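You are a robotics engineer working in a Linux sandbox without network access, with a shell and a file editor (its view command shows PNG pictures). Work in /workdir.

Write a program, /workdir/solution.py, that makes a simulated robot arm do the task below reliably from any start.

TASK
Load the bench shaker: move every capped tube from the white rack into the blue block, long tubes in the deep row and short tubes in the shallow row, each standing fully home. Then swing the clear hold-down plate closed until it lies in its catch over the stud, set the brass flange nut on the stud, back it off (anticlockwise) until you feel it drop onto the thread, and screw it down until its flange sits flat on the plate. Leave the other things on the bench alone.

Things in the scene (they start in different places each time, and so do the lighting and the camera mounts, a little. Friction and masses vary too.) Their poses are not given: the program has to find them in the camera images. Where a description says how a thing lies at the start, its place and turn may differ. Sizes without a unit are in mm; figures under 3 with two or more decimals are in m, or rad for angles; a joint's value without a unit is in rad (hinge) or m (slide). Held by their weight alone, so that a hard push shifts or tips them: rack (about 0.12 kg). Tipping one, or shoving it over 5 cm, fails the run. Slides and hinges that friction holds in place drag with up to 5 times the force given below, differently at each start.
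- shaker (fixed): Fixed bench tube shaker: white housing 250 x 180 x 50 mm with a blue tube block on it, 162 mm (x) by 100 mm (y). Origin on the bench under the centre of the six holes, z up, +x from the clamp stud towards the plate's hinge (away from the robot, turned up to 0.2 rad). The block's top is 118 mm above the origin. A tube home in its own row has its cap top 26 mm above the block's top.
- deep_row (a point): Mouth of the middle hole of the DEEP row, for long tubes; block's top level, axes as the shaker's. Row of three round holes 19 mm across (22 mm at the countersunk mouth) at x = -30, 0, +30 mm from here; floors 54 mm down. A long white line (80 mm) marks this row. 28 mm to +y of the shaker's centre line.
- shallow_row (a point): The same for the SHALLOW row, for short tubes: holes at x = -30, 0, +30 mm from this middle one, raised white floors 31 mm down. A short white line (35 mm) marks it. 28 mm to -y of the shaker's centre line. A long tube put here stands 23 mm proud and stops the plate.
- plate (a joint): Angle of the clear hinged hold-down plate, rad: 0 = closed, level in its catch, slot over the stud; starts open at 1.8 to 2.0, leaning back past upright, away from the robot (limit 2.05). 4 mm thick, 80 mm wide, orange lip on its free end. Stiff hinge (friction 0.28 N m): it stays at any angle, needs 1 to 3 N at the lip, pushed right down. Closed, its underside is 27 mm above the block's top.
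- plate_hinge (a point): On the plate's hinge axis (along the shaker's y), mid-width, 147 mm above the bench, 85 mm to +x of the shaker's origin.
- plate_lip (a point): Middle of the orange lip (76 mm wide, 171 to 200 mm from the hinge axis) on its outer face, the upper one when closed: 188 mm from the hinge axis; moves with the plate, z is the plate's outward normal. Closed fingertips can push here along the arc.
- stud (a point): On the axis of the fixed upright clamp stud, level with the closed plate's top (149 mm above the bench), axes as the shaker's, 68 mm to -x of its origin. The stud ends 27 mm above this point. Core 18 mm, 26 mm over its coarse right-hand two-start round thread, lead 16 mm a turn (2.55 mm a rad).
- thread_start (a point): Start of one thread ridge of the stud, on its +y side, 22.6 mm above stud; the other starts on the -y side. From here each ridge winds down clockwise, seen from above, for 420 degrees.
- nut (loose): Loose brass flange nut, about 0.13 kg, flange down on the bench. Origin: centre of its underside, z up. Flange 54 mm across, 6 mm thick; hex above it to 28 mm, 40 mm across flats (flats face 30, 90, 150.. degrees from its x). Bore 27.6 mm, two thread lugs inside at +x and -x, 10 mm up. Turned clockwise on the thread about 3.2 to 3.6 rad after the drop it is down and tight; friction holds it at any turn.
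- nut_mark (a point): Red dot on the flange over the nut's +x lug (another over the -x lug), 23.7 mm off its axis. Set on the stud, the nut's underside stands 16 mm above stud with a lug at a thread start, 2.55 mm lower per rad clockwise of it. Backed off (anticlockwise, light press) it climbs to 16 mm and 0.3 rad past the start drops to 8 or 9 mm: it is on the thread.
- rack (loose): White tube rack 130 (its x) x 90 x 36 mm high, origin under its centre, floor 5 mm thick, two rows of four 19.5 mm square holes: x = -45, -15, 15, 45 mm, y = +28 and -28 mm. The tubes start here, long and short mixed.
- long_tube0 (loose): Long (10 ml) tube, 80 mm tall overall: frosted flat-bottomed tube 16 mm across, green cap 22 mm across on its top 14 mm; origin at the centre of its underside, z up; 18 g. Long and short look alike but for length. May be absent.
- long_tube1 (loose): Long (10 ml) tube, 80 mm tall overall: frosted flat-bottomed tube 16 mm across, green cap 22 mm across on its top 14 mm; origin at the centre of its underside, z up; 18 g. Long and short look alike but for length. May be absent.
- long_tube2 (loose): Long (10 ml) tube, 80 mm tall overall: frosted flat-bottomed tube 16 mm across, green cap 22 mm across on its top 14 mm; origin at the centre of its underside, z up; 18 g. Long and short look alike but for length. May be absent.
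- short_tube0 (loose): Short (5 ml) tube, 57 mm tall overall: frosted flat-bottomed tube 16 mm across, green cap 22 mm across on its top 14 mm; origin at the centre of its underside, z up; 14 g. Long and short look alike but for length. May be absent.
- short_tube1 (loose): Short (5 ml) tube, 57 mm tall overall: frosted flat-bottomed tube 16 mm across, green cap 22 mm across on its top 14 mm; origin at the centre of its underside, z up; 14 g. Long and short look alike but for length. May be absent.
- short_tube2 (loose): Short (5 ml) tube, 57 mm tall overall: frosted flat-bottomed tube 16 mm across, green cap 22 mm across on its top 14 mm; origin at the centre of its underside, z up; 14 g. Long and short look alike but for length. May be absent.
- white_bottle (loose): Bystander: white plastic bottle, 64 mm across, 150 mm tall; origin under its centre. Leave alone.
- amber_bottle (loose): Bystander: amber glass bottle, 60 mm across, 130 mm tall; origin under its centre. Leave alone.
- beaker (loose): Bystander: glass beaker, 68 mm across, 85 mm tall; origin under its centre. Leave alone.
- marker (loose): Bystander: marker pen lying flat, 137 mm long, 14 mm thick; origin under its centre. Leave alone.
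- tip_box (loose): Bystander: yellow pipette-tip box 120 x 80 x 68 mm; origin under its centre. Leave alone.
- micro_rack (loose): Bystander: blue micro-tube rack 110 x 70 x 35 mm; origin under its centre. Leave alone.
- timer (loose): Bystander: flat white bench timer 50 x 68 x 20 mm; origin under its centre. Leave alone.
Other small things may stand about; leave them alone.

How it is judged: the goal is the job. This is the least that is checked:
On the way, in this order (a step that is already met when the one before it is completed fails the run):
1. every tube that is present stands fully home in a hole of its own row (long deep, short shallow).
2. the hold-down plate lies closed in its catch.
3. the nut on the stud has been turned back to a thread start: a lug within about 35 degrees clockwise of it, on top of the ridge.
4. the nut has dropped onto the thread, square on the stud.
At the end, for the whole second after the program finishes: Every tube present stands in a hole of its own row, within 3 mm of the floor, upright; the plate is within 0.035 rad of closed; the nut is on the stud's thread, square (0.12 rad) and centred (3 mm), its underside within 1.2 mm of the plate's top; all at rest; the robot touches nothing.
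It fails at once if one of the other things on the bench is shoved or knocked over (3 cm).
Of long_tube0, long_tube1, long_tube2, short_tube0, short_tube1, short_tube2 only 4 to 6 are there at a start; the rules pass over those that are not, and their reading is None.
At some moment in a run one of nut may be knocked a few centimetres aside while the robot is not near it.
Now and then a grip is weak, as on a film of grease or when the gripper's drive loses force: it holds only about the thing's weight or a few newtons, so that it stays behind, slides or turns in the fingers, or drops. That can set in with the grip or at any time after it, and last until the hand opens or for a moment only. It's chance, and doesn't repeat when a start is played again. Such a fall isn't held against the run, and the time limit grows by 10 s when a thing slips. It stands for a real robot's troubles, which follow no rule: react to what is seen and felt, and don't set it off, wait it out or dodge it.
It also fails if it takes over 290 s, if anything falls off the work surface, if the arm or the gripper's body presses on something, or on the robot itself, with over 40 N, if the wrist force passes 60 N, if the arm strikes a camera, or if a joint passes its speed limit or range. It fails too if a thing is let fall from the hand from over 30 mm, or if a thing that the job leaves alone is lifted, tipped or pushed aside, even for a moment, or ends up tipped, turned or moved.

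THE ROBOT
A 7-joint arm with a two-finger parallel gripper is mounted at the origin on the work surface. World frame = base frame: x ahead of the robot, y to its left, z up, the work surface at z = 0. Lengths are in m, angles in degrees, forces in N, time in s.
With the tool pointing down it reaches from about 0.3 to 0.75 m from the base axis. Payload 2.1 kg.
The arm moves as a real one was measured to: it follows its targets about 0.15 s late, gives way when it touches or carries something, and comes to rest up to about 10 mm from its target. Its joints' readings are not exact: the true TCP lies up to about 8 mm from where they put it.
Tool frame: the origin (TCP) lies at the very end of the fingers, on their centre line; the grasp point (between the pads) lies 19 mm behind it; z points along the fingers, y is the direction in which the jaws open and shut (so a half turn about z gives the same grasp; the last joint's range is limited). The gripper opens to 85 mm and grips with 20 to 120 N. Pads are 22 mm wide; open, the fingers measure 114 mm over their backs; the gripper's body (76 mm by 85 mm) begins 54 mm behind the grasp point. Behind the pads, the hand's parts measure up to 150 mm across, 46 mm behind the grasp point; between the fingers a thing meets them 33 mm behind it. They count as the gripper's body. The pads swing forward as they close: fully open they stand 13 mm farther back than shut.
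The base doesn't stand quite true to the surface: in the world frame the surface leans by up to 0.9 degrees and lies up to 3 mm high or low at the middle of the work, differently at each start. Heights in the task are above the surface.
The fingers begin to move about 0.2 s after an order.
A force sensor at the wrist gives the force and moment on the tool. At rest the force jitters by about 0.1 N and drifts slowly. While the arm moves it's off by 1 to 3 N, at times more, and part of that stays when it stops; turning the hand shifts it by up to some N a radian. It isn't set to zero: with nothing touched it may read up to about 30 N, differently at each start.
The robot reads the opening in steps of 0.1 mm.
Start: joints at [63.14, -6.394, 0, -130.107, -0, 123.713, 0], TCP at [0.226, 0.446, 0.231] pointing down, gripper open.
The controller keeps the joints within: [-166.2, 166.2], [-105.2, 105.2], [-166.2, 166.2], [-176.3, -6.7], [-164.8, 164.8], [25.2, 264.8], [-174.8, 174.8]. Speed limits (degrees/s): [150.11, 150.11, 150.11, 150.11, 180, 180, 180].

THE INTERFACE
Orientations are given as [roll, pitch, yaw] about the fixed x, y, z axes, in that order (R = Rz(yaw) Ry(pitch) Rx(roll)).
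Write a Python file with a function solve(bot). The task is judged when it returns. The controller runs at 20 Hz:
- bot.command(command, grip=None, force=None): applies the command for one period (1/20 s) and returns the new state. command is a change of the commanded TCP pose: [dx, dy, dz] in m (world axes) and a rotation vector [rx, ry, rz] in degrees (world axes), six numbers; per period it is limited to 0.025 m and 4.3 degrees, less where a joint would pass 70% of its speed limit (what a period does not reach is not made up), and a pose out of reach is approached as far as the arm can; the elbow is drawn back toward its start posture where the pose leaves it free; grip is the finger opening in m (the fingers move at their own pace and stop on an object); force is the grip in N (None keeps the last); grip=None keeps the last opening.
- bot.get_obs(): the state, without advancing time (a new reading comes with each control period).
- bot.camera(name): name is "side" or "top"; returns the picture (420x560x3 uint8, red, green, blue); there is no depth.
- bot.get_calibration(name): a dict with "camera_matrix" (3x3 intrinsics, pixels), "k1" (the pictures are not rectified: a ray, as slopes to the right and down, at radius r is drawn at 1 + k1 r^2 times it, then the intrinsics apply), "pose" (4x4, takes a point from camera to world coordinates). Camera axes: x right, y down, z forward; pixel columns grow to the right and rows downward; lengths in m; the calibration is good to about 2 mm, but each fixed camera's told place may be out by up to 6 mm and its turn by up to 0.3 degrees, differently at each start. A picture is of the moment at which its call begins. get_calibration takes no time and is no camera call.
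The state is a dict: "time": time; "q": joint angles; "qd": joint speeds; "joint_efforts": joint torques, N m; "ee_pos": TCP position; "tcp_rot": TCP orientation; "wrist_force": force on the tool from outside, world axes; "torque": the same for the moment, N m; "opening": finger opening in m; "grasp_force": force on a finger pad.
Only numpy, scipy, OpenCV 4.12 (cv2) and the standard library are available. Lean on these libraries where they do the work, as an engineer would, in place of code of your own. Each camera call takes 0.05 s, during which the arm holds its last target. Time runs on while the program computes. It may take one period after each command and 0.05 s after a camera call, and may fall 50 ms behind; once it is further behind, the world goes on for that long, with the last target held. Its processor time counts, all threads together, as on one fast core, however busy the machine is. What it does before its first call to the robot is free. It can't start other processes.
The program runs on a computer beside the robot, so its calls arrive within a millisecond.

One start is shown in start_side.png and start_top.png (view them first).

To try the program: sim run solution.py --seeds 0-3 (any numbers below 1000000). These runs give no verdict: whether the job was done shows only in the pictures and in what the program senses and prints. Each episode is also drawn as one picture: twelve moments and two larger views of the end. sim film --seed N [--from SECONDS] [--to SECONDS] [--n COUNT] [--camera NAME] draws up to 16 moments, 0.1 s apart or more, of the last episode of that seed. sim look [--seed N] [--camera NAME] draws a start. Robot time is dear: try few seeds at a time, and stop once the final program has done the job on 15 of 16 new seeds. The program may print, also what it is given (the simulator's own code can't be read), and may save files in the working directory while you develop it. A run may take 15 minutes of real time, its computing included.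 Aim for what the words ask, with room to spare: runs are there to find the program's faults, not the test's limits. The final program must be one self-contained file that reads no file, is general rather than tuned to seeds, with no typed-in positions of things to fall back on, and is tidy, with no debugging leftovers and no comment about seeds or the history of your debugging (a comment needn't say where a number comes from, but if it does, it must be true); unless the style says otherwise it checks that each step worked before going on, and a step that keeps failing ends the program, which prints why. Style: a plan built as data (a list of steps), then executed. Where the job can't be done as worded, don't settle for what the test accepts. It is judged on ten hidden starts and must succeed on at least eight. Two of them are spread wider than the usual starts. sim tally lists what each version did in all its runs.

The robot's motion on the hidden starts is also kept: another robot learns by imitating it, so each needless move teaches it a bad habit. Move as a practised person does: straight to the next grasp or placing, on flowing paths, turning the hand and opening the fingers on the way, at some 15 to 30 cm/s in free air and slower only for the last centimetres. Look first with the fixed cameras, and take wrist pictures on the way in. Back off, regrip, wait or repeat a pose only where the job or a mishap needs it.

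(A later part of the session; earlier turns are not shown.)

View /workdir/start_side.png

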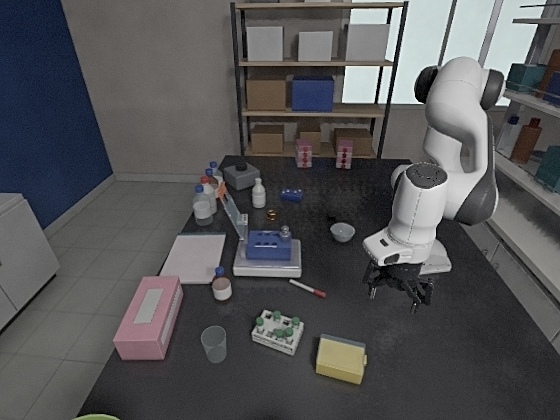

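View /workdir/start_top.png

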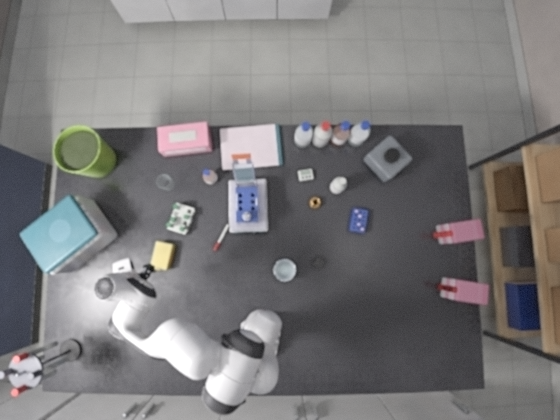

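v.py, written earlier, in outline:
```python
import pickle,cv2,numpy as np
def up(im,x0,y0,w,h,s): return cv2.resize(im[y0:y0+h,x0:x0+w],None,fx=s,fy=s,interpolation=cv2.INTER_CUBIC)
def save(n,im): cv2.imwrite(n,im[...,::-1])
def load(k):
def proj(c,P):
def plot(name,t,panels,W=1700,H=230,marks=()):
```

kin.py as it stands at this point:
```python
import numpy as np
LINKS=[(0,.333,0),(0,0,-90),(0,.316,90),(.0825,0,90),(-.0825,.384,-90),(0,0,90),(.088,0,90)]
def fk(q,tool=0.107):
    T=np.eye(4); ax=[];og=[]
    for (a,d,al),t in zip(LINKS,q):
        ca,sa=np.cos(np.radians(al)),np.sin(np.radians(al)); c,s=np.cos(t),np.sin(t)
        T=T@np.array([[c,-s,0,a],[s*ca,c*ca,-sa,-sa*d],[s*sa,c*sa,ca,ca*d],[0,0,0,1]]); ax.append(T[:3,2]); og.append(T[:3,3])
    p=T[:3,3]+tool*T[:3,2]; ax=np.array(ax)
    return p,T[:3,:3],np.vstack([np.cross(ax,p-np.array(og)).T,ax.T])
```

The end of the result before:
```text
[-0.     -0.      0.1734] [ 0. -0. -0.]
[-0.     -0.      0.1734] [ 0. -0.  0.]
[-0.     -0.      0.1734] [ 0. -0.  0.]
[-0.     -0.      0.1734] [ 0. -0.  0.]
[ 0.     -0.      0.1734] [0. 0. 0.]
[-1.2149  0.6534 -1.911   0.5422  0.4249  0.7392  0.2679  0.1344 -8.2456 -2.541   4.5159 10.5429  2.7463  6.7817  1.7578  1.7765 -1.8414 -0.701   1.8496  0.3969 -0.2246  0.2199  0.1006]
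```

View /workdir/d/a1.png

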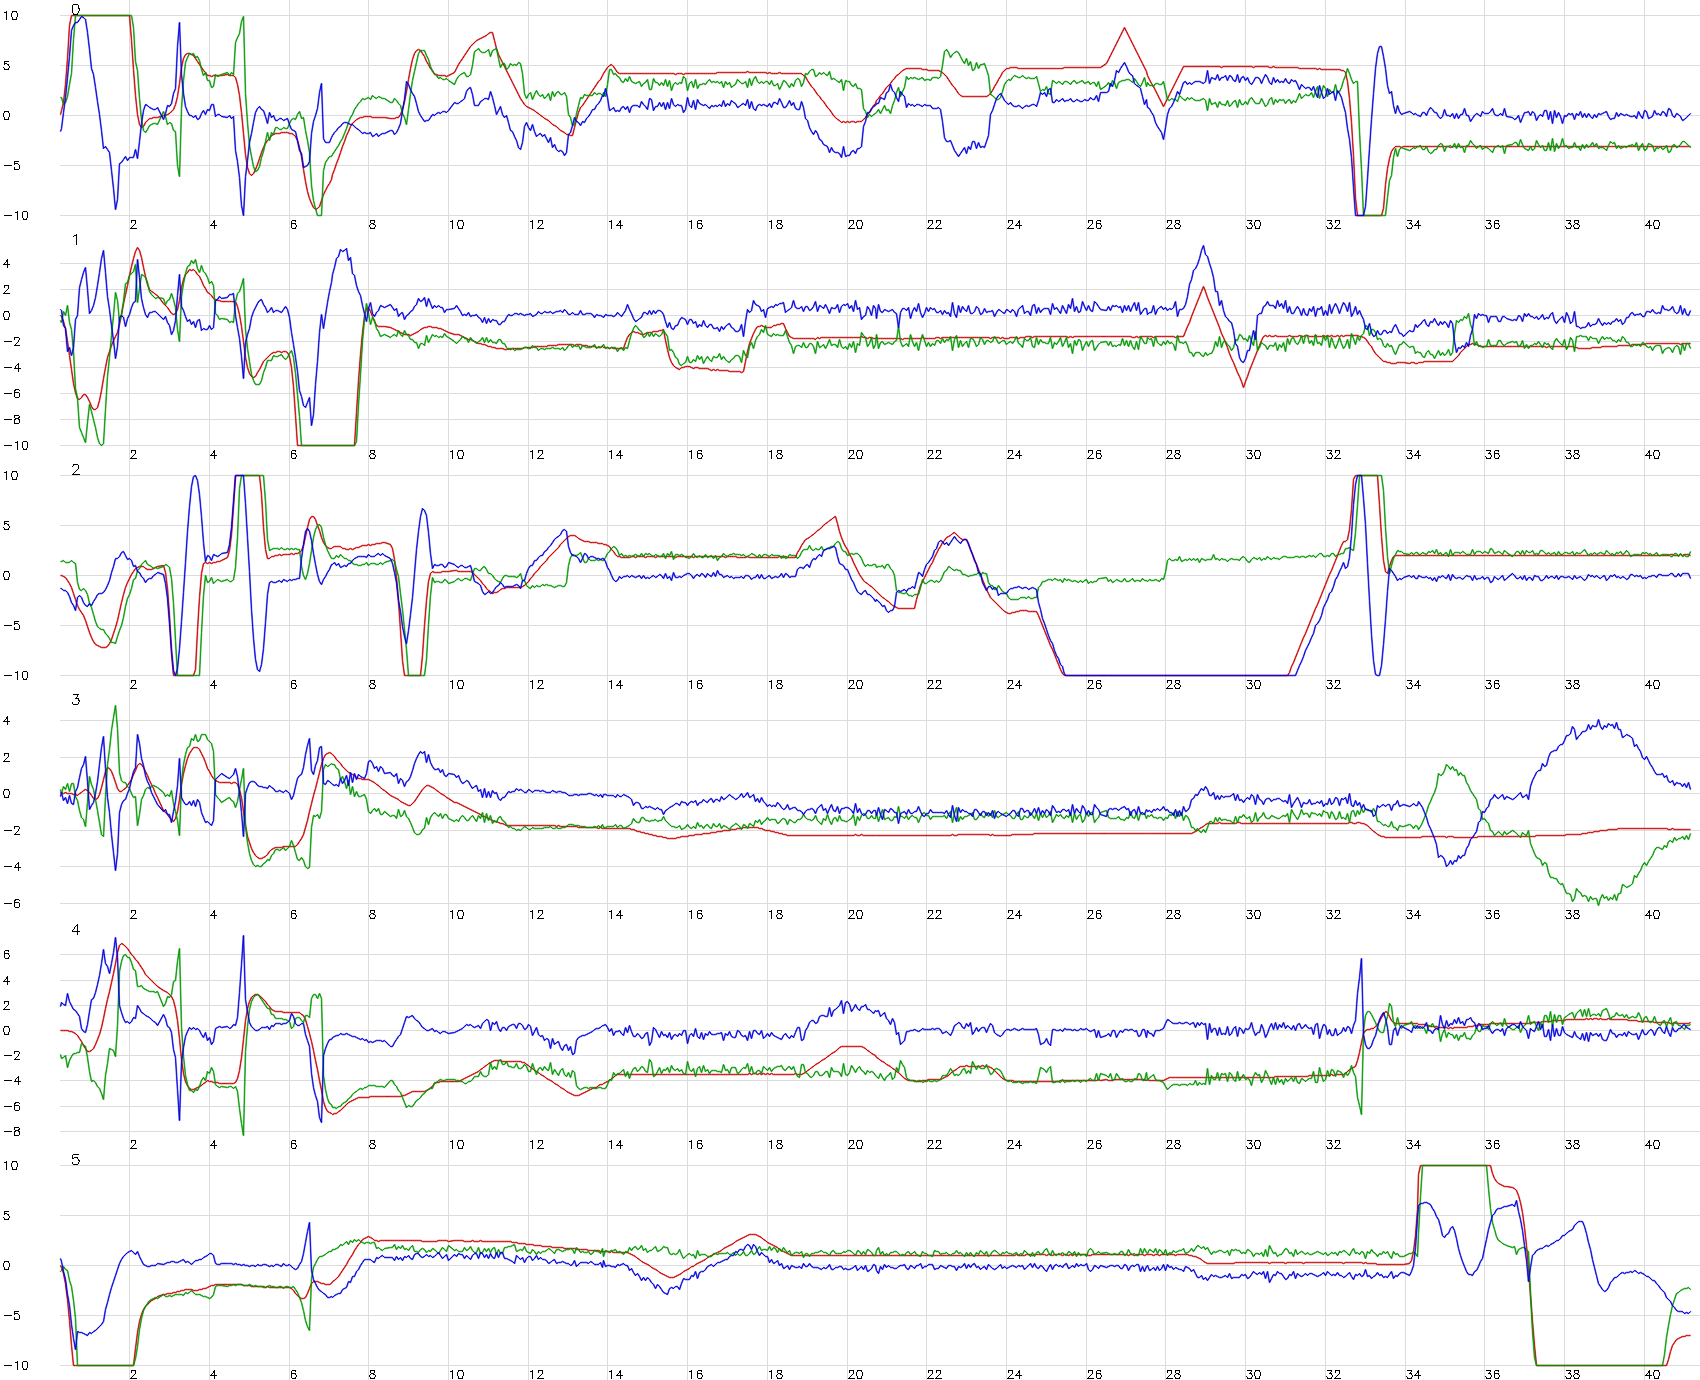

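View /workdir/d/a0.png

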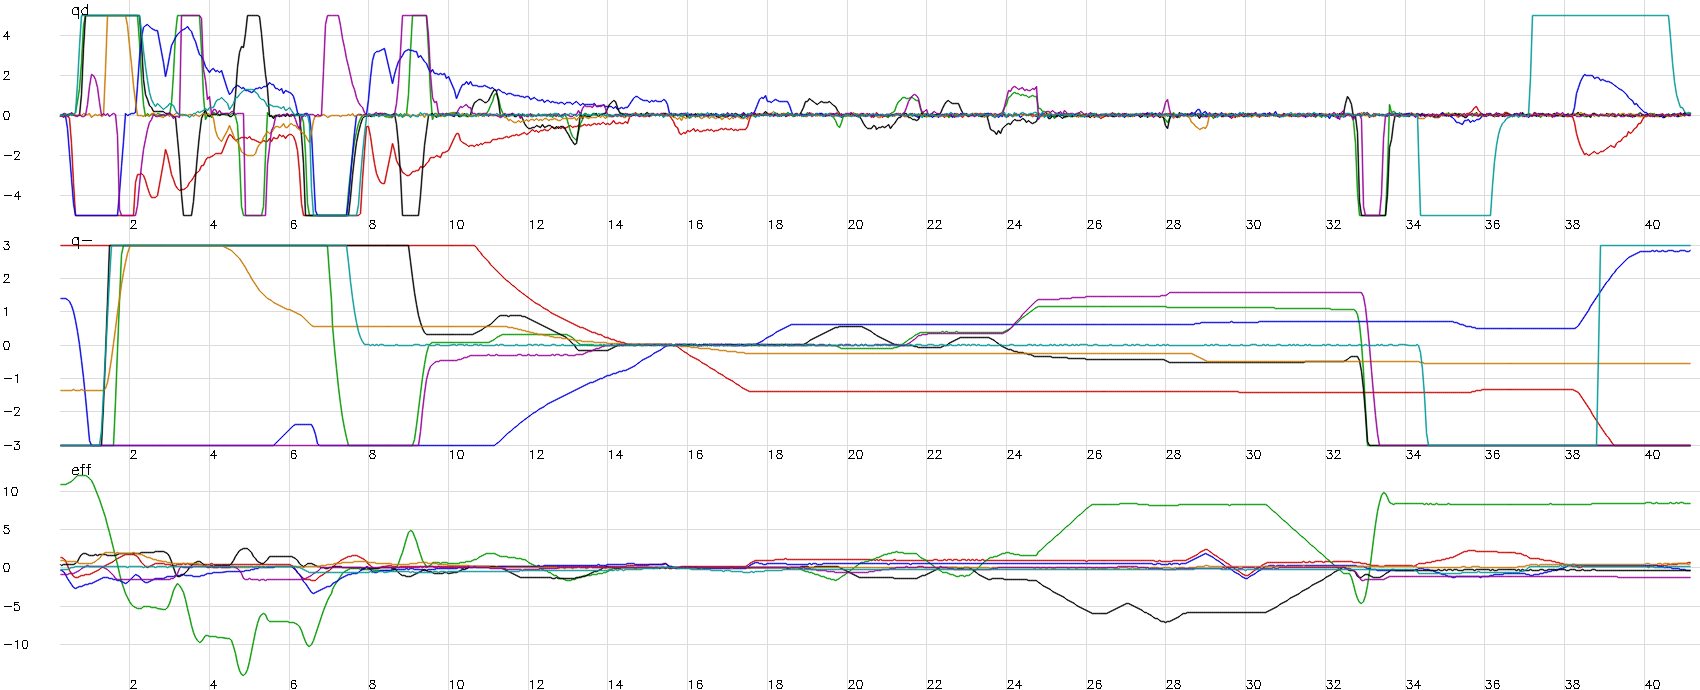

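```bash
cd /workdir; cat > t5.py <<'E'
from v import *
from kin import *
L,P,cal,sh,rk=pickle.load(open('d/e1.pkl','rb'))
o=[];o2=[]
for ob,s,tp in [P[i] for i in (0,1,2,3,5,7)]:
    q=np.radians(ob['q']); p,R,_=fk(q,-.08)
    for n,im,l in (('side',s,o),('top',tp,o2)):
        u=proj(cal[n],p)[0]; x,y=u.round().astype(int)
        a=up(im,x-40,y-35,80,120 if n=='side' else 70,4); cv2.circle(a,(int((u[0]-x+40.5)*4),int((u[1]-y+35.5)*4)),2,(255,0,0),-1); l.append(a)
save('d/a1.png',np.vstack([np.hstack(o),np.hstack(o2)]))
g=lambda k:np.array([l[k] for l in L])
np.set_printoptions(precision=2,suppress=True,linewidth=200)
for c,m in ((g('cp'),g('ee_pos')),(g('cy')[:,None],np.radians(g('tcp_rot')[:,2:]))):
    dc=np.diff(c,axis=0); dm=np.diff(m,axis=0); N=10
    A=np.stack([np.roll(dc,k,0).ravel() for k in range(N)],1); print(np.linalg.solve(A.T@A+1e-4*np.eye(N)*np.abs(dc).max()/.02,A.T@dm.ravel()))
print(np.diff(g('time'))[:70])
E
python3 t5.py
```

View /workdir/d/a1.png

```text
[-0.02  0.08  0.18  0.24  0.26  0.23  0.17  0.08 -0.04 -0.19]
[0.   0.1  0.16 0.19 0.19 0.15 0.1  0.05 0.02 0.02]
[0.05 0.05 0.05 0.05 0.05 0.05 0.05 0.05 0.05 0.05 0.05 0.05 0.05 0.05 0.05 0.05 0.05 0.05 0.05 0.05 0.05 0.05 0.05 0.05 0.05 0.05 0.05 0.05 0.05 0.05 0.05 0.05 0.05 0.05 0.05 0.05 0.05 0.05 0.05
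 0.05 0.05 0.05 0.05 0.05 0.05 0.05 0.05 0.05 0.05 0.15 0.05 0.05 0.05 0.05 0.05 0.05 0.05 0.05 0.05 0.05 0.05 0.05 0.05 0.05 0.05 0.05 0.05 0.05 0.05 0.05]
```

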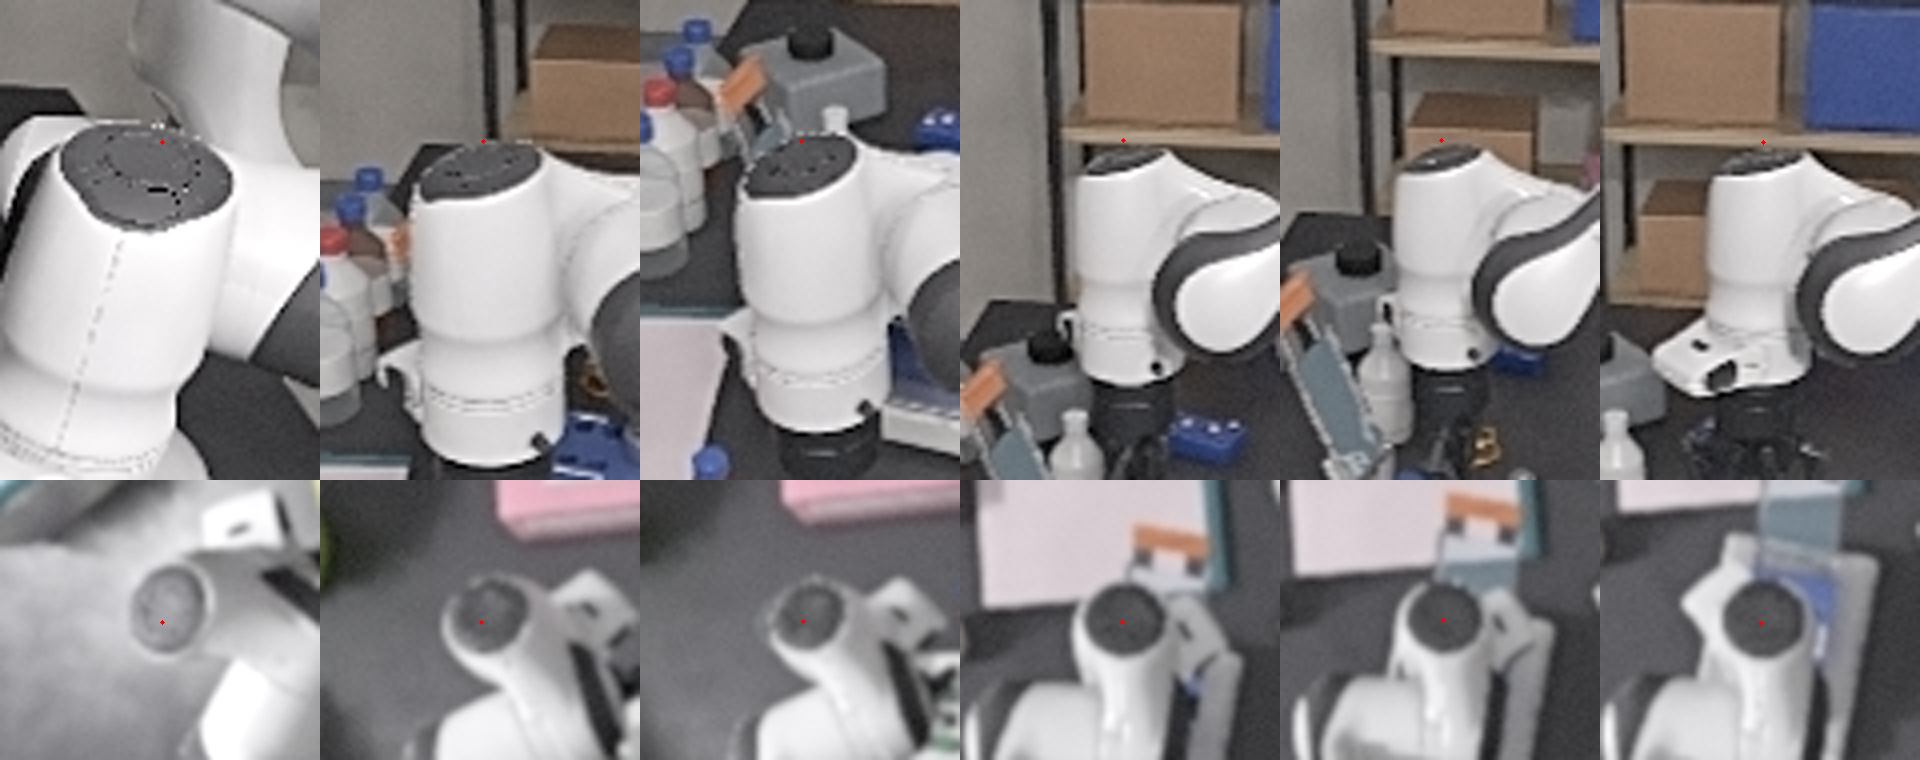

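```bash
cd /workdir; cat > arm.py <<'E'

PERIOD = 0.05
def hand_down(yaw):
    return rot_z(yaw) @ np.diag([1.0, -1.0, -1.0])
def turn_between(a, b):
    return Rotation.from_matrix(b @ a.T).as_rotvec()
def smoothstep(s):
    s = np.clip(s, 0, 1)
    return s * s * (3 - 2 * s)

class Arm:
    LAG = np.array([0.04, 0.17, 0.27, 0.26, 0.17, 0.07, 0.02])
    KP = np.array([0.8, 0.8, 0.6, 0.6, 0.6, 0.3])
    KI = np.array([5.0, 5.0, 4.0, 4.0, 4.0, 2.0])
    TRIM = np.array([0.02] * 3 + [0.06] * 3)
    def __init__(self, bot):
        self.bot = bot
        self.read(bot.get_obs())
        self.aim, self.aim_rot = self.pos.copy(), self.rot.copy()
        self.sent, self.sent_rot = self.pos.copy(), self.rot.copy()
        self.history = [(self.aim, self.aim_rot)] * len(self.LAG)
        self.trim, self.error = np.zeros(6), np.zeros(6)
        self.stamp=self.time
    def read(self, s):
        self.time=s['time']; self.pos=np.array(s['ee_pos']); self.rot=Rotation.from_euler('xyz',s['tcp_rot'],degrees=True).as_matrix()
        self.force=np.array(s['wrist_force']); self.q=np.radians(s['q']); self.opening=s['opening']
    def step(self, pos, rot, grip=None, force=None):
        self.aim, self.aim_rot = np.array(pos), rot
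        self.trim = np.clip(self.trim + self.KI * self.error * PERIOD, -self.TRIM, self.TRIM)
        extra = self.trim + self.KP * self.error
        move = self.aim + extra[:3] - self.sent
        turn = turn_between(self.sent_rot, rot_vec(extra[3:]) @ rot)
        move *= min(1, 0.024 / (np.linalg.norm(move) + 1e-12))
        turn *= min(1, np.radians(4.2) / (np.linalg.norm(turn) + 1e-12))
        self.sent, self.sent_rot = self.sent + move, rot_vec(turn) @ self.sent_rot
        self.read(self.bot.command(np.r_[move, np.degrees(turn)], grip=grip, force=force))
        held = int(round((self.time - self.stamp) / PERIOD)) - 1
        self.stamp=self.time
        self.history = ([(self.aim, rot)] + self.history[:1] * held + self.history)[:len(self.LAG)]
        gaps = np.c_[np.array([p for p, _ in self.history]) - self.pos,
                     Rotation.from_matrix(np.array([r for _, r in self.history]) @ self.rot.T).as_rotvec()]
        self.error = self.LAG @ gaps

def timed_path(points, speeds, radii, v0=0., v1=0., accel=0.7):
    P=[np.array(p,float) for p in points]
    pts, lim = [P[0]], [speeds[0]]
    for i in range(1, len(P)):
        a = pts[-1]; leg=P[i]-P[i-1]
        if i < len(P)-1:
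            nxt=P[i+1]-P[i]
            r=min(radii[i-1], np.linalg.norm(P[i]-a), np.linalg.norm(nxt)*(0.5 if i<len(P)-2 else 1))
            b=P[i]-r*leg/np.linalg.norm(leg); c=P[i]+r*nxt/np.linalg.norm(nxt)
        else: b=P[i]
        n=int(np.linalg.norm(b-a)/.002)+1
        pts+=list(np.linspace(a,b,n+1)[1:]); lim+=[speeds[i-1]]*n
        if i < len(P)-1:
            s=np.linspace(0,1,25)[1:,None]
            pts+=list((1-s)**2*b+2*s*(1-s)*P[i]+s*s*c); lim+=list(np.linspace(speeds[i-1],speeds[i],24))
    pts,lim=np.array(pts),np.array(lim)
    keep=np.r_[True,np.linalg.norm(np.diff(pts,axis=0),axis=1)>1e-6]; pts,lim=pts[keep],lim[keep]
    d=np.diff(pts,axis=0); ds=np.linalg.norm(d,axis=1); u=d/ds[:,None]
    bend=np.linalg.norm(np.diff(u,axis=0),axis=1)/(0.5*(ds[1:]+ds[:-1]))
    lim[1:-1]=np.minimum(lim[1:-1],np.sqrt(accel/(bend+1e-9)))
    lim[0],lim[-1]=v0,v1
    S=np.r_[0,np.cumsum(ds)]
    v=np.sqrt(np.min(lim[None]**2+2*accel*np.abs(S[:,None]-S[None]),axis=1))
    t=np.r_[0,np.cumsum(2*ds/(v[1:]+v[:-1]))]
    return t,pts
E
cat > rec.py <<'E'

import pickle, os, traceback
class _Rec:
    def __init__(s,bot): s.b=bot; s.L=[]; s.P=[]; s.N=[]; s.cal={}; s.extra=lambda:{}
    def command(s,c,grip=None,force=None):
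        o=s.b.command(c,grip=grip,force=force); s.L.append(dict(o,c=np.array(c),grip=grip,**s.extra())); return o
    def get_obs(s): return s.b.get_obs()
    def camera(s,n):
        o=s.b.get_obs(); im=s.b.camera(n); s.P.append((n,o,im)); return im
    def get_calibration(s,n): s.cal[n]=s.b.get_calibration(n); return s.cal[n]
_solve=solve
def solve(bot):
    global REC
    REC=r=_Rec(bot)
    try: _solve(r)
    except Exception: traceback.print_exc(file=__import__('sys').stdout)
    key=round(float(r.cal['side']['pose'][0][3]),5)
    seeds=pickle.load(open('d/seeds.pkl','rb')) if os.path.exists('d/seeds.pkl') else {}
    name=f'd/{TAG}{seeds.get(key,key)}.pkl'
    pickle.dump(dict(L=r.L,P=r.P,N=r.N,cal=r.cal),open(name,'wb')); print('saved',name)
E
python3 -c "
from v import *
pickle.dump({round(float(load(k)['side_cal']['pose'][0][3]),5):k for k in range(12)},open('d/seeds.pkl','wb'))"
(cat vis.py arm.py; cat <<'E'
TAG='cal'
def solve(bot):
    C={'side':Camera(bot.get_calibration('side'),.5),'top':Camera(bot.get_calibration('top'),.9)}
    I={n:bot.camera(n).astype(float) for n in C}
    sh=fit_block(C['top'],I['top'],rough_shaker(C['top'],I['top']))
    _,rk=rough_rack(C,I)
    A=Arm(bot); bot.extra=lambda:dict(aim=A.aim,sent=A.sent,err=A.error,trim=A.trim)
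    k=[0]
    def go(pts,yaw,g,speeds,hold=8,v1=0):
        t,P=timed_path([A.aim]+pts,speeds,[.06]*5,v1=v1); R0=A.aim_rot; w=turn_between(R0,hand_down(yaw)); n=0
        for s in np.arange(.05,t[-1]+.05+hold*.05,.05):
            A.step([np.interp(s,t,c) for c in P.T],rot_vec(w*smoothstep(s/t[-1]/.8))@R0,g,30); k[0]+=1
            if k[0]%5==0 and s>t[-1]*.55: bot.camera(('side','top')[k[0]//5%2])
        if hold: bot.camera('side'); bot.camera('top')
    c=np.array([rk[0],rk[1],0])+rot_z(rk[2])@[0,.028,0]
    go([c+.18*UP,c+.104*UP],rk[2],.04,[.25,.12])
    s=np.array([sh[0],sh[1],0])
    go([c+.2*UP,s+.2*UP,s+.135*UP],sh[2],0,[.2,.25,.12],0,.02)
    f=A.force[2]
    for i in range(60):
        A.step(A.aim-.001*UP,A.aim_rot)
        if i==3: f=A.force[2]
        if i>3 and A.force[2]-f>3: break
    bot.N.append(('touch',bot.get_obs())); A.aim=A.pos.copy(); bot.camera('side')
    n=np.array([.47,-.28,0])
    go([s+.23*UP,n+.23*UP,n+.07*UP],-.5,.06,[.2,.25,.15])
E
cat rec.py) > e2.py; sim run e2.py --seeds 0-1
cat > t6.py <<'E'
from v import *
import sys
D=pickle.load(open(sys.argv[1],'rb')); L=D['L']
g=lambda k:np.array([l[k] for l in L]); t=g('time')
plot('d/a0.png',t,[('pos',g('ee_pos')),('v',np.gradient(g('ee_pos'),t,axis=0)),('err mm',np.clip(g('err')[:,:3]*1e3,-8,8)),('rot',np.clip(np.degrees(g('err')[:,3:]),-3,3)),('trim',g('trim')[:,:3]*1e3),('F',g('wrist_force')-g('wrist_force')[0])])
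E
python3 t6.py d/cal0.pkl
```

View /workdir/d/a0.png

```text
seed 0: stopped at 6.52 s: the force at the wrist passed 60 N (6.52 s)
  peaks (forces smoothed over 0.04 s; joint_speed as a share of its limit): {'wrist_N': 60.51, 'joint_speed': 0.55}
seed 1: stopped at 6.89 s: the force at the wrist passed 60 N (6.89 s)
  peaks (forces smoothed over 0.04 s; joint_speed as a share of its limit): {'wrist_N': 61.06, 'joint_speed': 0.65}
seed 0 drawn, picture: /workdir/pics/film_17_0.png
seed 1 drawn, picture: /workdir/pics/film_17_1.png
2 run
Traceback (most recent call last):
  File "/workdir/t6.py", line 3, in <module>
    D=pickle.load(open(sys.argv[1],'rb')); L=D['L']
                  ~~~~^^^^^^^^^^^^^^^^^^
FileNotFoundError: [Errno 2] No such file or directory: 'd/cal0.pkl'
```

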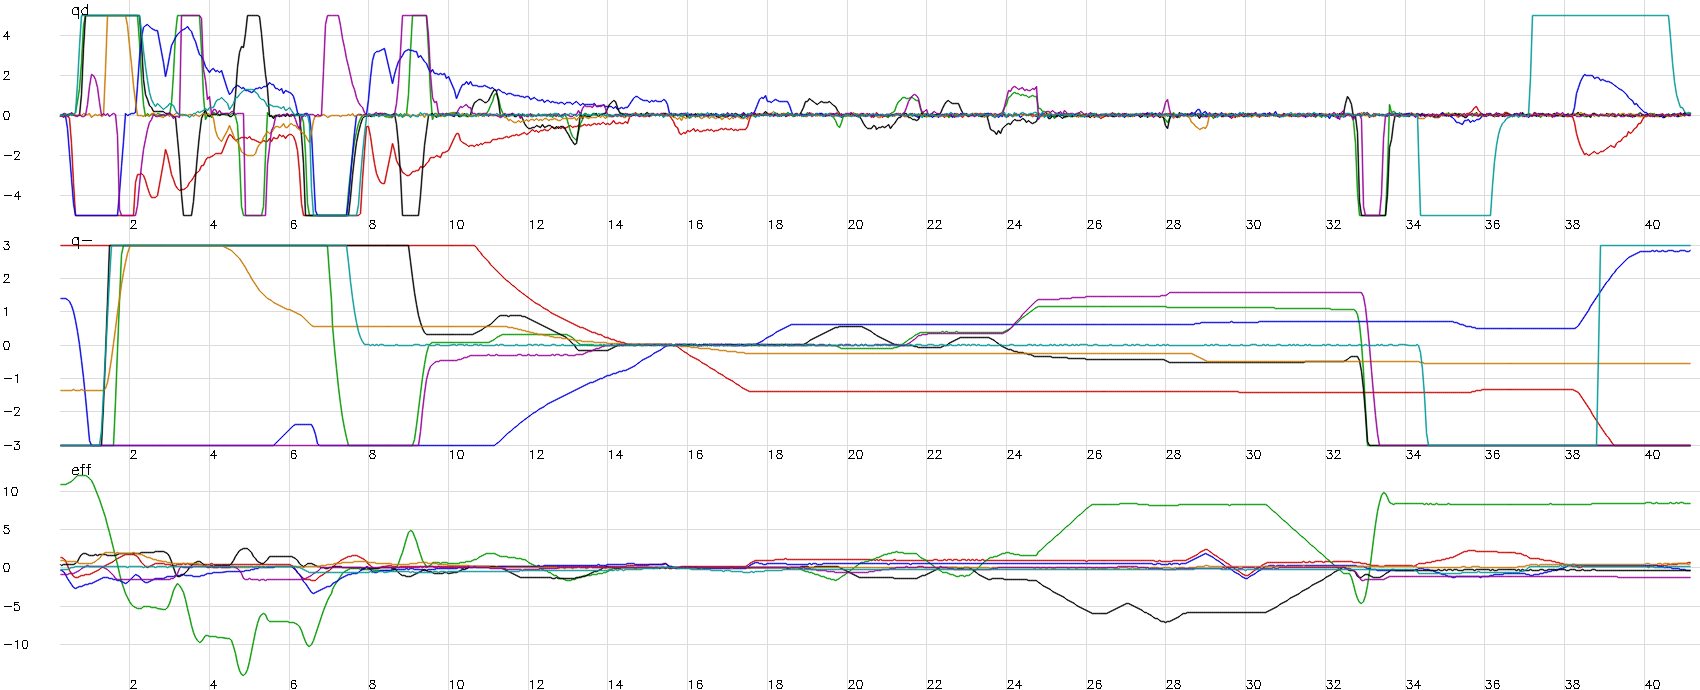

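```bash
cd /workdir; sim film --seed 0 --from 4.4 --to 6.5 --n 12 --camera side
```

View /workdir/pics/film_17_0.png

```text
picture: /workdir/pics/part_0_0.png
```

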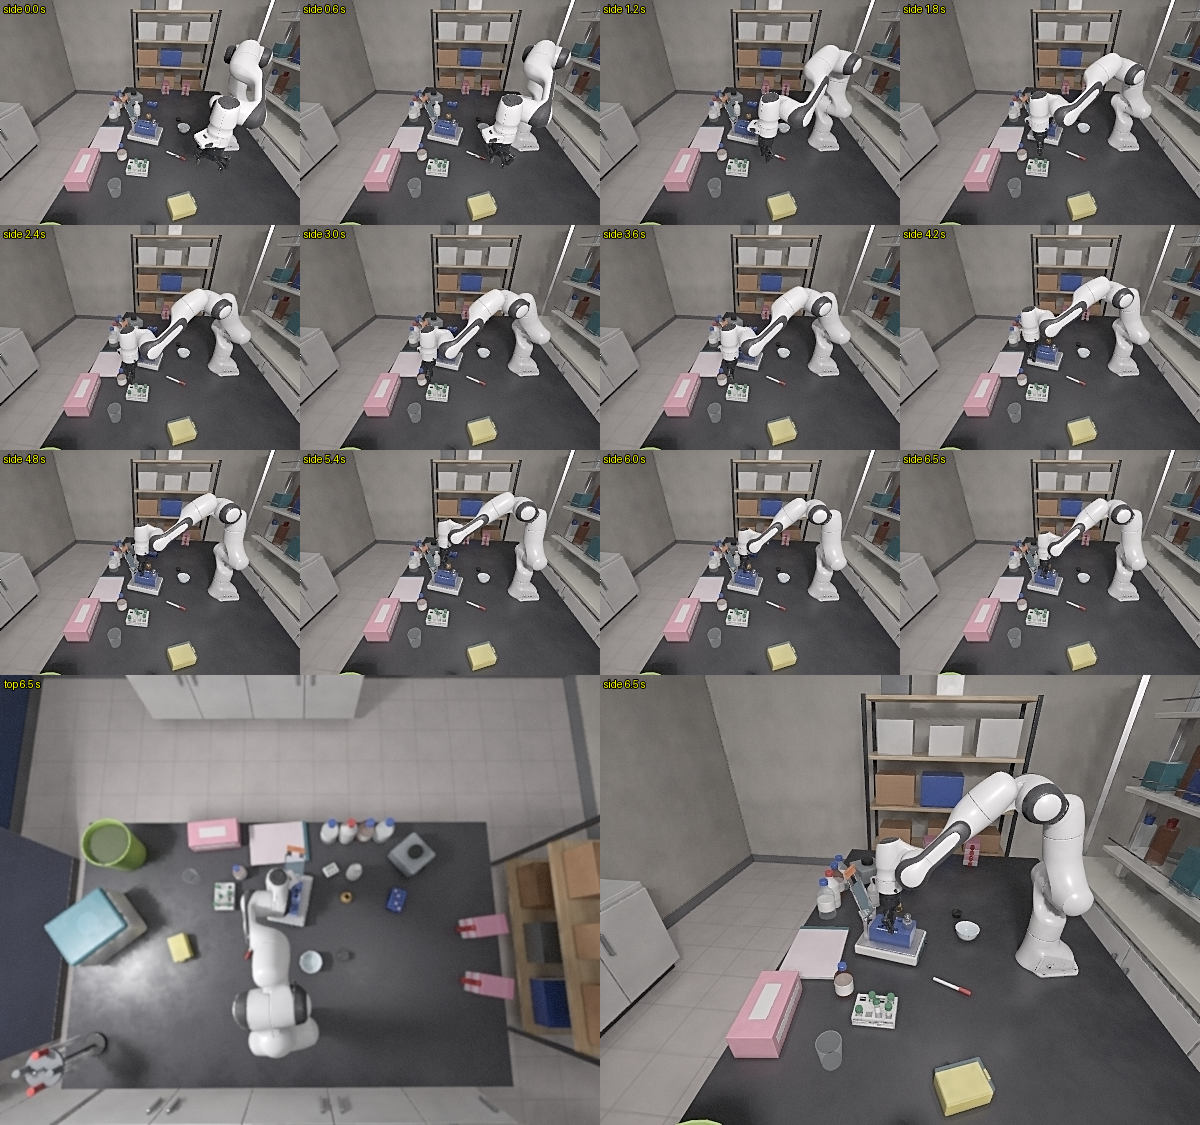

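```bash
cd /workdir; python3 - <<'E'
s=open('rec.py').read()
s=s.replace("except Exception:","except BaseException:")
s=s.replace("**s.extra())); return o","**s.extra()))\n        if np.linalg.norm(o['wrist_force']-s.L[0]['wrist_force'])>42: raise RuntimeError('dev force stop')\n        return o")
open('rec.py','w').write(s)
e=open('e2.py').read(); e=e[:e.index('\nimport pickle, os, tr')]+s
e=e.replace("    s=np.array([sh[0],sh[1],0])","    return\n    s=np.array([sh[0],sh[1],0])")
open('e3.py','w').write(e)
E
sim run e3.py --seeds 0; python3 t6.py d/cal0.pkl; python3 -c "
from v import *
np.set_printoptions(precision=1,suppress=True,linewidth=200)
for l in pickle.load(open('d/cal0.pkl','rb'))['L']: print(round(l['time'],2),l['aim']*1e3,l['sent']*1e3,l['ee_pos']*1e3,l['c']*[1e3,1e3,1e3,1,1,1],l['qd'])"
```

```text
seed 0: ran (4.45 s)
  peaks (forces smoothed over 0.04 s; joint_speed as a share of its limit): {'wrist_N': 10.69, 'joint_speed': 0.3}
  printed:
    saved d/cal0.pkl
seed 0 drawn, picture: /workdir/pics/film_18_0.png
1 run
0.15 [227.  445.4 231.1] [227.  445.4 231.1] [225.8 445.8 231.3] [ 1.3 -0.4 -0.2  0.  -0.  -0.1] [ 0.  -0.   0.1 -0.1 -0.1  0.  -0. ]
0.2 [229.2 444.8 230.8] [229.2 444.8 230.8] [225.7 445.8 231.3] [ 2.2 -0.6 -0.3 -0.  -0.  -0.4] [ 0.   0.   0.   0.1 -0.  -0.1 -0.1]
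0.25 [233.3 443.7 230.2] [233.7 443.5 230.1] [225.8 445.7 231.2] [ 4.5 -1.3 -0.6 -0.  -0.  -0.7] [ 0.  -0.1 -0.5 -0.   0.1  0.1  0. ]
0.3 [239.1 442.  229.3] [240.5 441.7 229.2] [226.4 445.4 231.2] [ 6.8 -1.9 -0.9  0.  -0.  -1. ] [-0.3  0.1 -2.2 -0.1 -0.  -0.1  0.1]
0.35 [246.7 440.  228.3] [249.6 439.3 227.9] [228.2 444.5 231.2] [ 9.2 -2.4 -1.3 -0.  -0.  -1.3] [-2.4  0.2 -4.2 -0.   0.   0.   0. ]
0.4 [255.9 437.4 227. ] [260.9 436.6 226.1] [231.7 442.7 231.1] [11.3 -2.7 -1.8 -0.  -0.  -1.6] [-5.7  0.8 -6.7  0.   0.   0.  -0. ]
0.45 [266.7 434.4 225.4] [274.  434.1 224. ] [237.6 439.4 230.5] [13.  -2.6 -2.1  0.  -0.  -1.8] [-9.2  2.3 -9.5  0.4  0.1 -0.1 -0. ]
0.5 [278.6 431.1 223.7] [287.7 432.3 221.8] [245.9 435.1 229.4] [13.8 -1.8 -2.2  0.  -0.1 -2. ] [-12.7   5.2 -12.2   2.8   0.    0.1   0.1]
0.55 [290.5 427.8 222. ] [300.8 431.6 219.6] [256.8 430.4 228.3] [13.1 -0.7 -2.2  0.1 -0.1 -2.1] [-15.3   9.3 -14.2   6.5  -0.1   3.    0.9]
0.6 [302.5 424.5 220.3] [312.8 431.3 217.4] [269.8 426.2 226.9] [11.9 -0.3 -2.2  0.  -0.1 -2.2] [-16.6  13.9 -14.8  10.9  -0.    5.6   3.7]
0.65 [314.4 421.1 218.6] [323.3 430.7 215.1] [283.8 422.8 225.3] [10.6 -0.6 -2.2 -0.  -0.1 -2.4] [-16.3  18.5 -13.9  15.1  -0.1   6.6   8.3]
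0.7 [326.3 417.8 216.9] [333.  429.2 212.9] [297.7 420.5 223.4] [ 9.7 -1.5 -2.2 -0.1 -0.  -2.5] [-14.8  22.  -11.7  18.3  -0.    6.   14.4]
0.75 [338.3 414.5 215.2] [342.5 426.6 211. ] [310.3 419.2 221. ] [ 9.5 -2.6 -2.  -0.1  0.  -2.6] [-12.6  24.1  -9.1  20.1   0.    4.2  21. ]
0.8 [350.2 411.2 213.4] [353.  422.8 209.4] [321.3 418.5 218.1] [10.5 -3.8 -1.5 -0.   0.  -2.7] [-10.6  24.3  -7.   20.2   0.    2.3  26.8]
0.85 [362.1 407.9 211.7] [365.  417.8 208.4] [330.9 417.8 215.1] [12.  -5.  -1.1  0.   0.  -2.7] [-9.4 23.3 -6.3 19.4  0.   0.6 30.5]
0.9 [374.1 404.6 210. ] [378.7 412.  207.7] [340.1 416.7 212.1] [13.7 -5.7 -0.7  0.1 -0.  -2.8] [-9.8 21.3 -7.2 18.2  0.   0.  31.7]
0.95 [386.  401.3 208.3] [393.6 406.1 207.2] [350.  414.5 209.7] [14.8 -5.9 -0.5  0.2 -0.  -2.8] [-11.6  19.   -9.   17.3   0.1  -0.1  30.3]
1.0 [397.9 398.  206.6] [408.2 400.8 206.6] [361.7 410.6 208. ] [14.6 -5.3 -0.7  0.2  0.  -2.8] [-14.5  17.3 -11.7  17.6  -0.1   0.   27.2]
1.05 [409.9 394.6 204.9] [421.5 397.  205.5] [375.4 405.1 207.2] [13.3 -3.9 -1.1  0.2  0.1 -2.8] [-17.2  16.3 -13.7  18.8   0.    0.   24.3]
1.1 [421.8 391.3 203.2] [432.7 395.  203.7] [390.8 398.2 207.1] [11.2 -1.9 -1.8  0.1  0.2 -2.8] [-19.1  16.4 -14.3  20.5   0.1   0.1  22.7]
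1.15 [433.7 388.  201.5] [441.7 395.  201.1] [406.6 391.1 207.4] [ 9.  -0.  -2.6  0.1  0.3 -2.7] [-19.4  17.5 -12.9  22.1   4.    0.1  22.6]
1.2 [445.7 384.7 199.8] [449.5 396.1 197.9] [421.1 385.3 207.4] [ 7.7  1.1 -3.2  0.   0.3 -2.6] [-17.6  19.3 -10.   23.2   8.3   0.1  24.6]
1.25 [457.6 381.4 198.1] [457.6 396.9 194.5] [433.2 381.7 206.6] [ 8.1  0.8 -3.4 -0.1  0.3 -2.5] [-14.3  21.7  -6.1  24.   11.   -0.   28.6]
1.3 [469.5 378.1 196.4] [467.7 395.9 191.5] [442.7 380.8 204.9] [10.  -1.  -3.1 -0.2  0.2 -2.4] [-10.4  24.2  -2.6  24.7  11.6  -0.1  33.1]
1.35 [481.4 374.8 194.7] [480.3 392.2 189. ] [450.4 382.1 202.1] [12.7 -3.8 -2.5 -0.2  0.1 -2.3] [-7.5 27.  -0.6 26.1  9.9  0.  36.7]
1.45 [493.4 371.5 192.9] [495.6 385.5 187.3] [465.8 385.9 194.7] [15.3 -6.7 -1.6 -0.2  0.1 -2.2] [-7.2 29.7 -2.8 28.7  5.   0.2 28.3]
1.5 [505.3 368.1 191.2] [513.6 372.3 188.5] [474.3 386.4 190.9] [ 18.  -13.2   1.2  -0.1   0.1  -1.9] [-7.7 26.4 -3.2 25.6  4.3 -0.1 21.2]
1.55 [517.2 364.8 189.5] [527.2 363.9 189.2] [483.7 384.8 187.8] [13.6 -8.4  0.6 -0.1  0.2 -1.9] [-11.2  24.9  -6.5  27.2   2.9  -3.4  18.2]
1.6 [529.2 361.5 187.8] [539.9 356.9 189.6] [496.1 379.2 186.2] [12.7 -7.   0.5 -0.   0.2 -1.7] [-17.3  23.5 -10.7  30.7   3.4  -8.7  11. ]
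1.65 [540.7 358.3 185.1] [550.1 353.7 188.3] [511.1 369.9 186.1] [10.2 -3.2 -1.3  0.1  0.2 -1.5] [-23.3  22.2 -12.   33.9   6.1 -13.5   4.4]
1.75 [551.  355.5 181.1] [557.  355.  184.2] [541.3 348.5 188.8] [ 6.9  1.4 -4.1  0.1  0.2 -1.3] [-25.4  20.4  -4.9  34.3  10.6 -16.6   0.1]
1.8 [559.7 353.  176. ] [555.6 368.3 175. ] [551.6 341.5 189.6] [-1.4 13.2 -9.3  0.   0.1 -0.8] [-18.7  17.5   0.2  27.7  10.4 -14.    1.3]
1.85 [567.  351.  169.8] [558.  374.3 166.2] [557.7 339.5 189. ] [ 2.3  6.  -8.8 -0.1 -0.  -0.7] [-7.6 18.3  0.7 23.5 11.2 -9.1 10.1]
1.9 [572.7 349.4 162.7] [562.1 377.  156.4] [560.  343.4 186. ] [ 4.1  2.7 -9.8 -0.2 -0.1 -0.4] [ 0.4 21.3  7.3 20.3  8.9 -1.6 19.8]
1.95 [577.  348.2 155.2] [569.  373.7 146.7] [559.  352.3 180.1] [ 6.9 -3.2 -9.7 -0.2 -0.2 -0.2] [ 1.3 25.8 14.9 19.3  3.3  0.  25.8]
2.05 [579.9 347.4 147.8] [579.2 364.2 138.2] [554.8 368.5 160.7] [10.2 -9.5 -8.5 -0.2 -0.3 -0. ] [ 1.4 31.4  6.3 18.2 -0.  -0.1 15.4]
2.1 [581.8 346.9 140.6] [595.2 346.5 136.2] [555.5 371.  150.3] [ 16.  -17.8  -2.    0.4  -0.8  -0. ] [-0.9 28.3 -0.5 16.3 -0.4  2.8  5.5]
2.15 [583.  346.6 133.6] [606.3 334.8 133.2] [560.3 369.  141.4] [ 11.  -11.6  -3.    0.4  -0.6   0.1] [-8.5 24.3 -3.9 13.4 -0.   9.7  0.1]
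2.2 [583.6 346.4 127.1] [609.5 330.5 130.5] [570.2 361.2 134.8] [ 3.3 -4.4 -2.7  0.4 -0.4  0.1] [-18.6  18.9  -7.8  10.6  -0.   15.  -10. ]
2.25 [583.8 346.4 120.8] [605.9 332.7 126.7] [583.6 348.1 130.3] [-3.6  2.2 -3.9  0.3 -0.1  0.3] [-27.7  13.3  -6.6   7.7  -0.1  15.1 -21.1]
2.35 [583.8 346.3 114.8] [595.9 342.6 121. ] [605.6 320.2 125.9] [-10.    9.9  -5.7   0.3   0.2   0.4] [-22.1   2.7   1.9   0.    1.3   6.6 -17.7]
2.4 [583.8 346.3 109.6] [581.8 361.  114.8] [609.5 314.1 125. ] [-14.1  18.4  -6.2   0.1   0.4   0.5] [-11.6  -0.4   6.8  -1.6   2.5   3.3  -8. ]
2.45 [583.8 346.3 106.1] [568.2 379.2 107. ] [607.8 316.9 123.7] [-13.5  18.2  -7.8   0.   -0.    0.3] [ 0.3 -0.1 14.6 -4.2  3.1  3.9 -0. ]
2.5 [583.8 346.3 104.6] [560.1 389.1 100.5] [599.5 329.7 120.7] [-8.2  9.9 -6.5 -0.1 -0.2  0.2] [ 9.4 -0.  25.7 -8.8  2.1  7.4  9.2]
2.55 [583.8 346.3 104. ] [562.9 379.7  97.6] [585.6 349.8 115.9] [ 2.8 -9.4 -2.9 -0.3 -0.4 -0.1] [ 21.4   1.1  26.2 -13.2  -0.1  14.2  24.3]
2.65 [583.8 346.3 104. ] [573.6 362.7  97. ] [556.1 388.4 103. ] [ 10.7 -17.   -0.6  -0.4  -0.5  -0.2] [ 26.2   3.1   2.3 -16.2  -0.6  20.4  18.9]
2.7 [583.8 346.3 104. ] [587.7 343.5  99.6] [549.  395.4  97.4] [ 14.2 -19.2   2.6  -0.5  -0.5  -0.4] [ 10.9   1.7  -2.7 -13.2  -3.9  17.    6.6]
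2.75 [583.8 346.3 104. ] [602.2 324.7 103. ] [550.8 391.3  94. ] [ 14.5 -18.8   3.4  -0.1  -0.2  -0.1] [ -3.6  -0.2 -14.   -9.4  -8.3  12.8  -0. ]
2.8 [583.8 346.3 104. ] [616.8 306.3 107.8] [561.8 375.8  93.4] [ 14.6 -18.4   4.9   0.1   0.1  -0. ] [-17.9  -0.1 -21.9  -1.   -9.1   5.4 -12.6]
2.85 [583.8 346.3 104. ] [621.4 302.8 113.1] [578.9 352.5  95.4] [ 4.6 -3.5  5.3  0.3  0.4  0.3] [-32.9   0.3 -20.7   5.9  -3.1  -0.5 -30.7]
2.95 [583.8 346.3 104. ] [607.7 321.4 113.6] [616.6 302.5 104.9] [-13.7  18.6   0.5   0.4   0.5   0.4] [-43.7  -0.3  -0.2  14.2   0.1   0.2 -35. ]
3.0 [583.8 346.3 104. ] [593.4 340.5 111.4] [629.  286.9 109.7] [-14.4  19.1  -2.2   0.1   1.1   0.6] [-27.7  -0.5   5.7  10.6  -0.   -4.1 -19.4]
3.05 [583.8 346.3 104. ] [578.9 359.5 109. ] [631.5 284.8 112.2] [-14.5  19.   -2.5  -0.1   0.7   0.3] [-7.9 -1.5 18.5  4.7  0.4 -9.   0. ]
```

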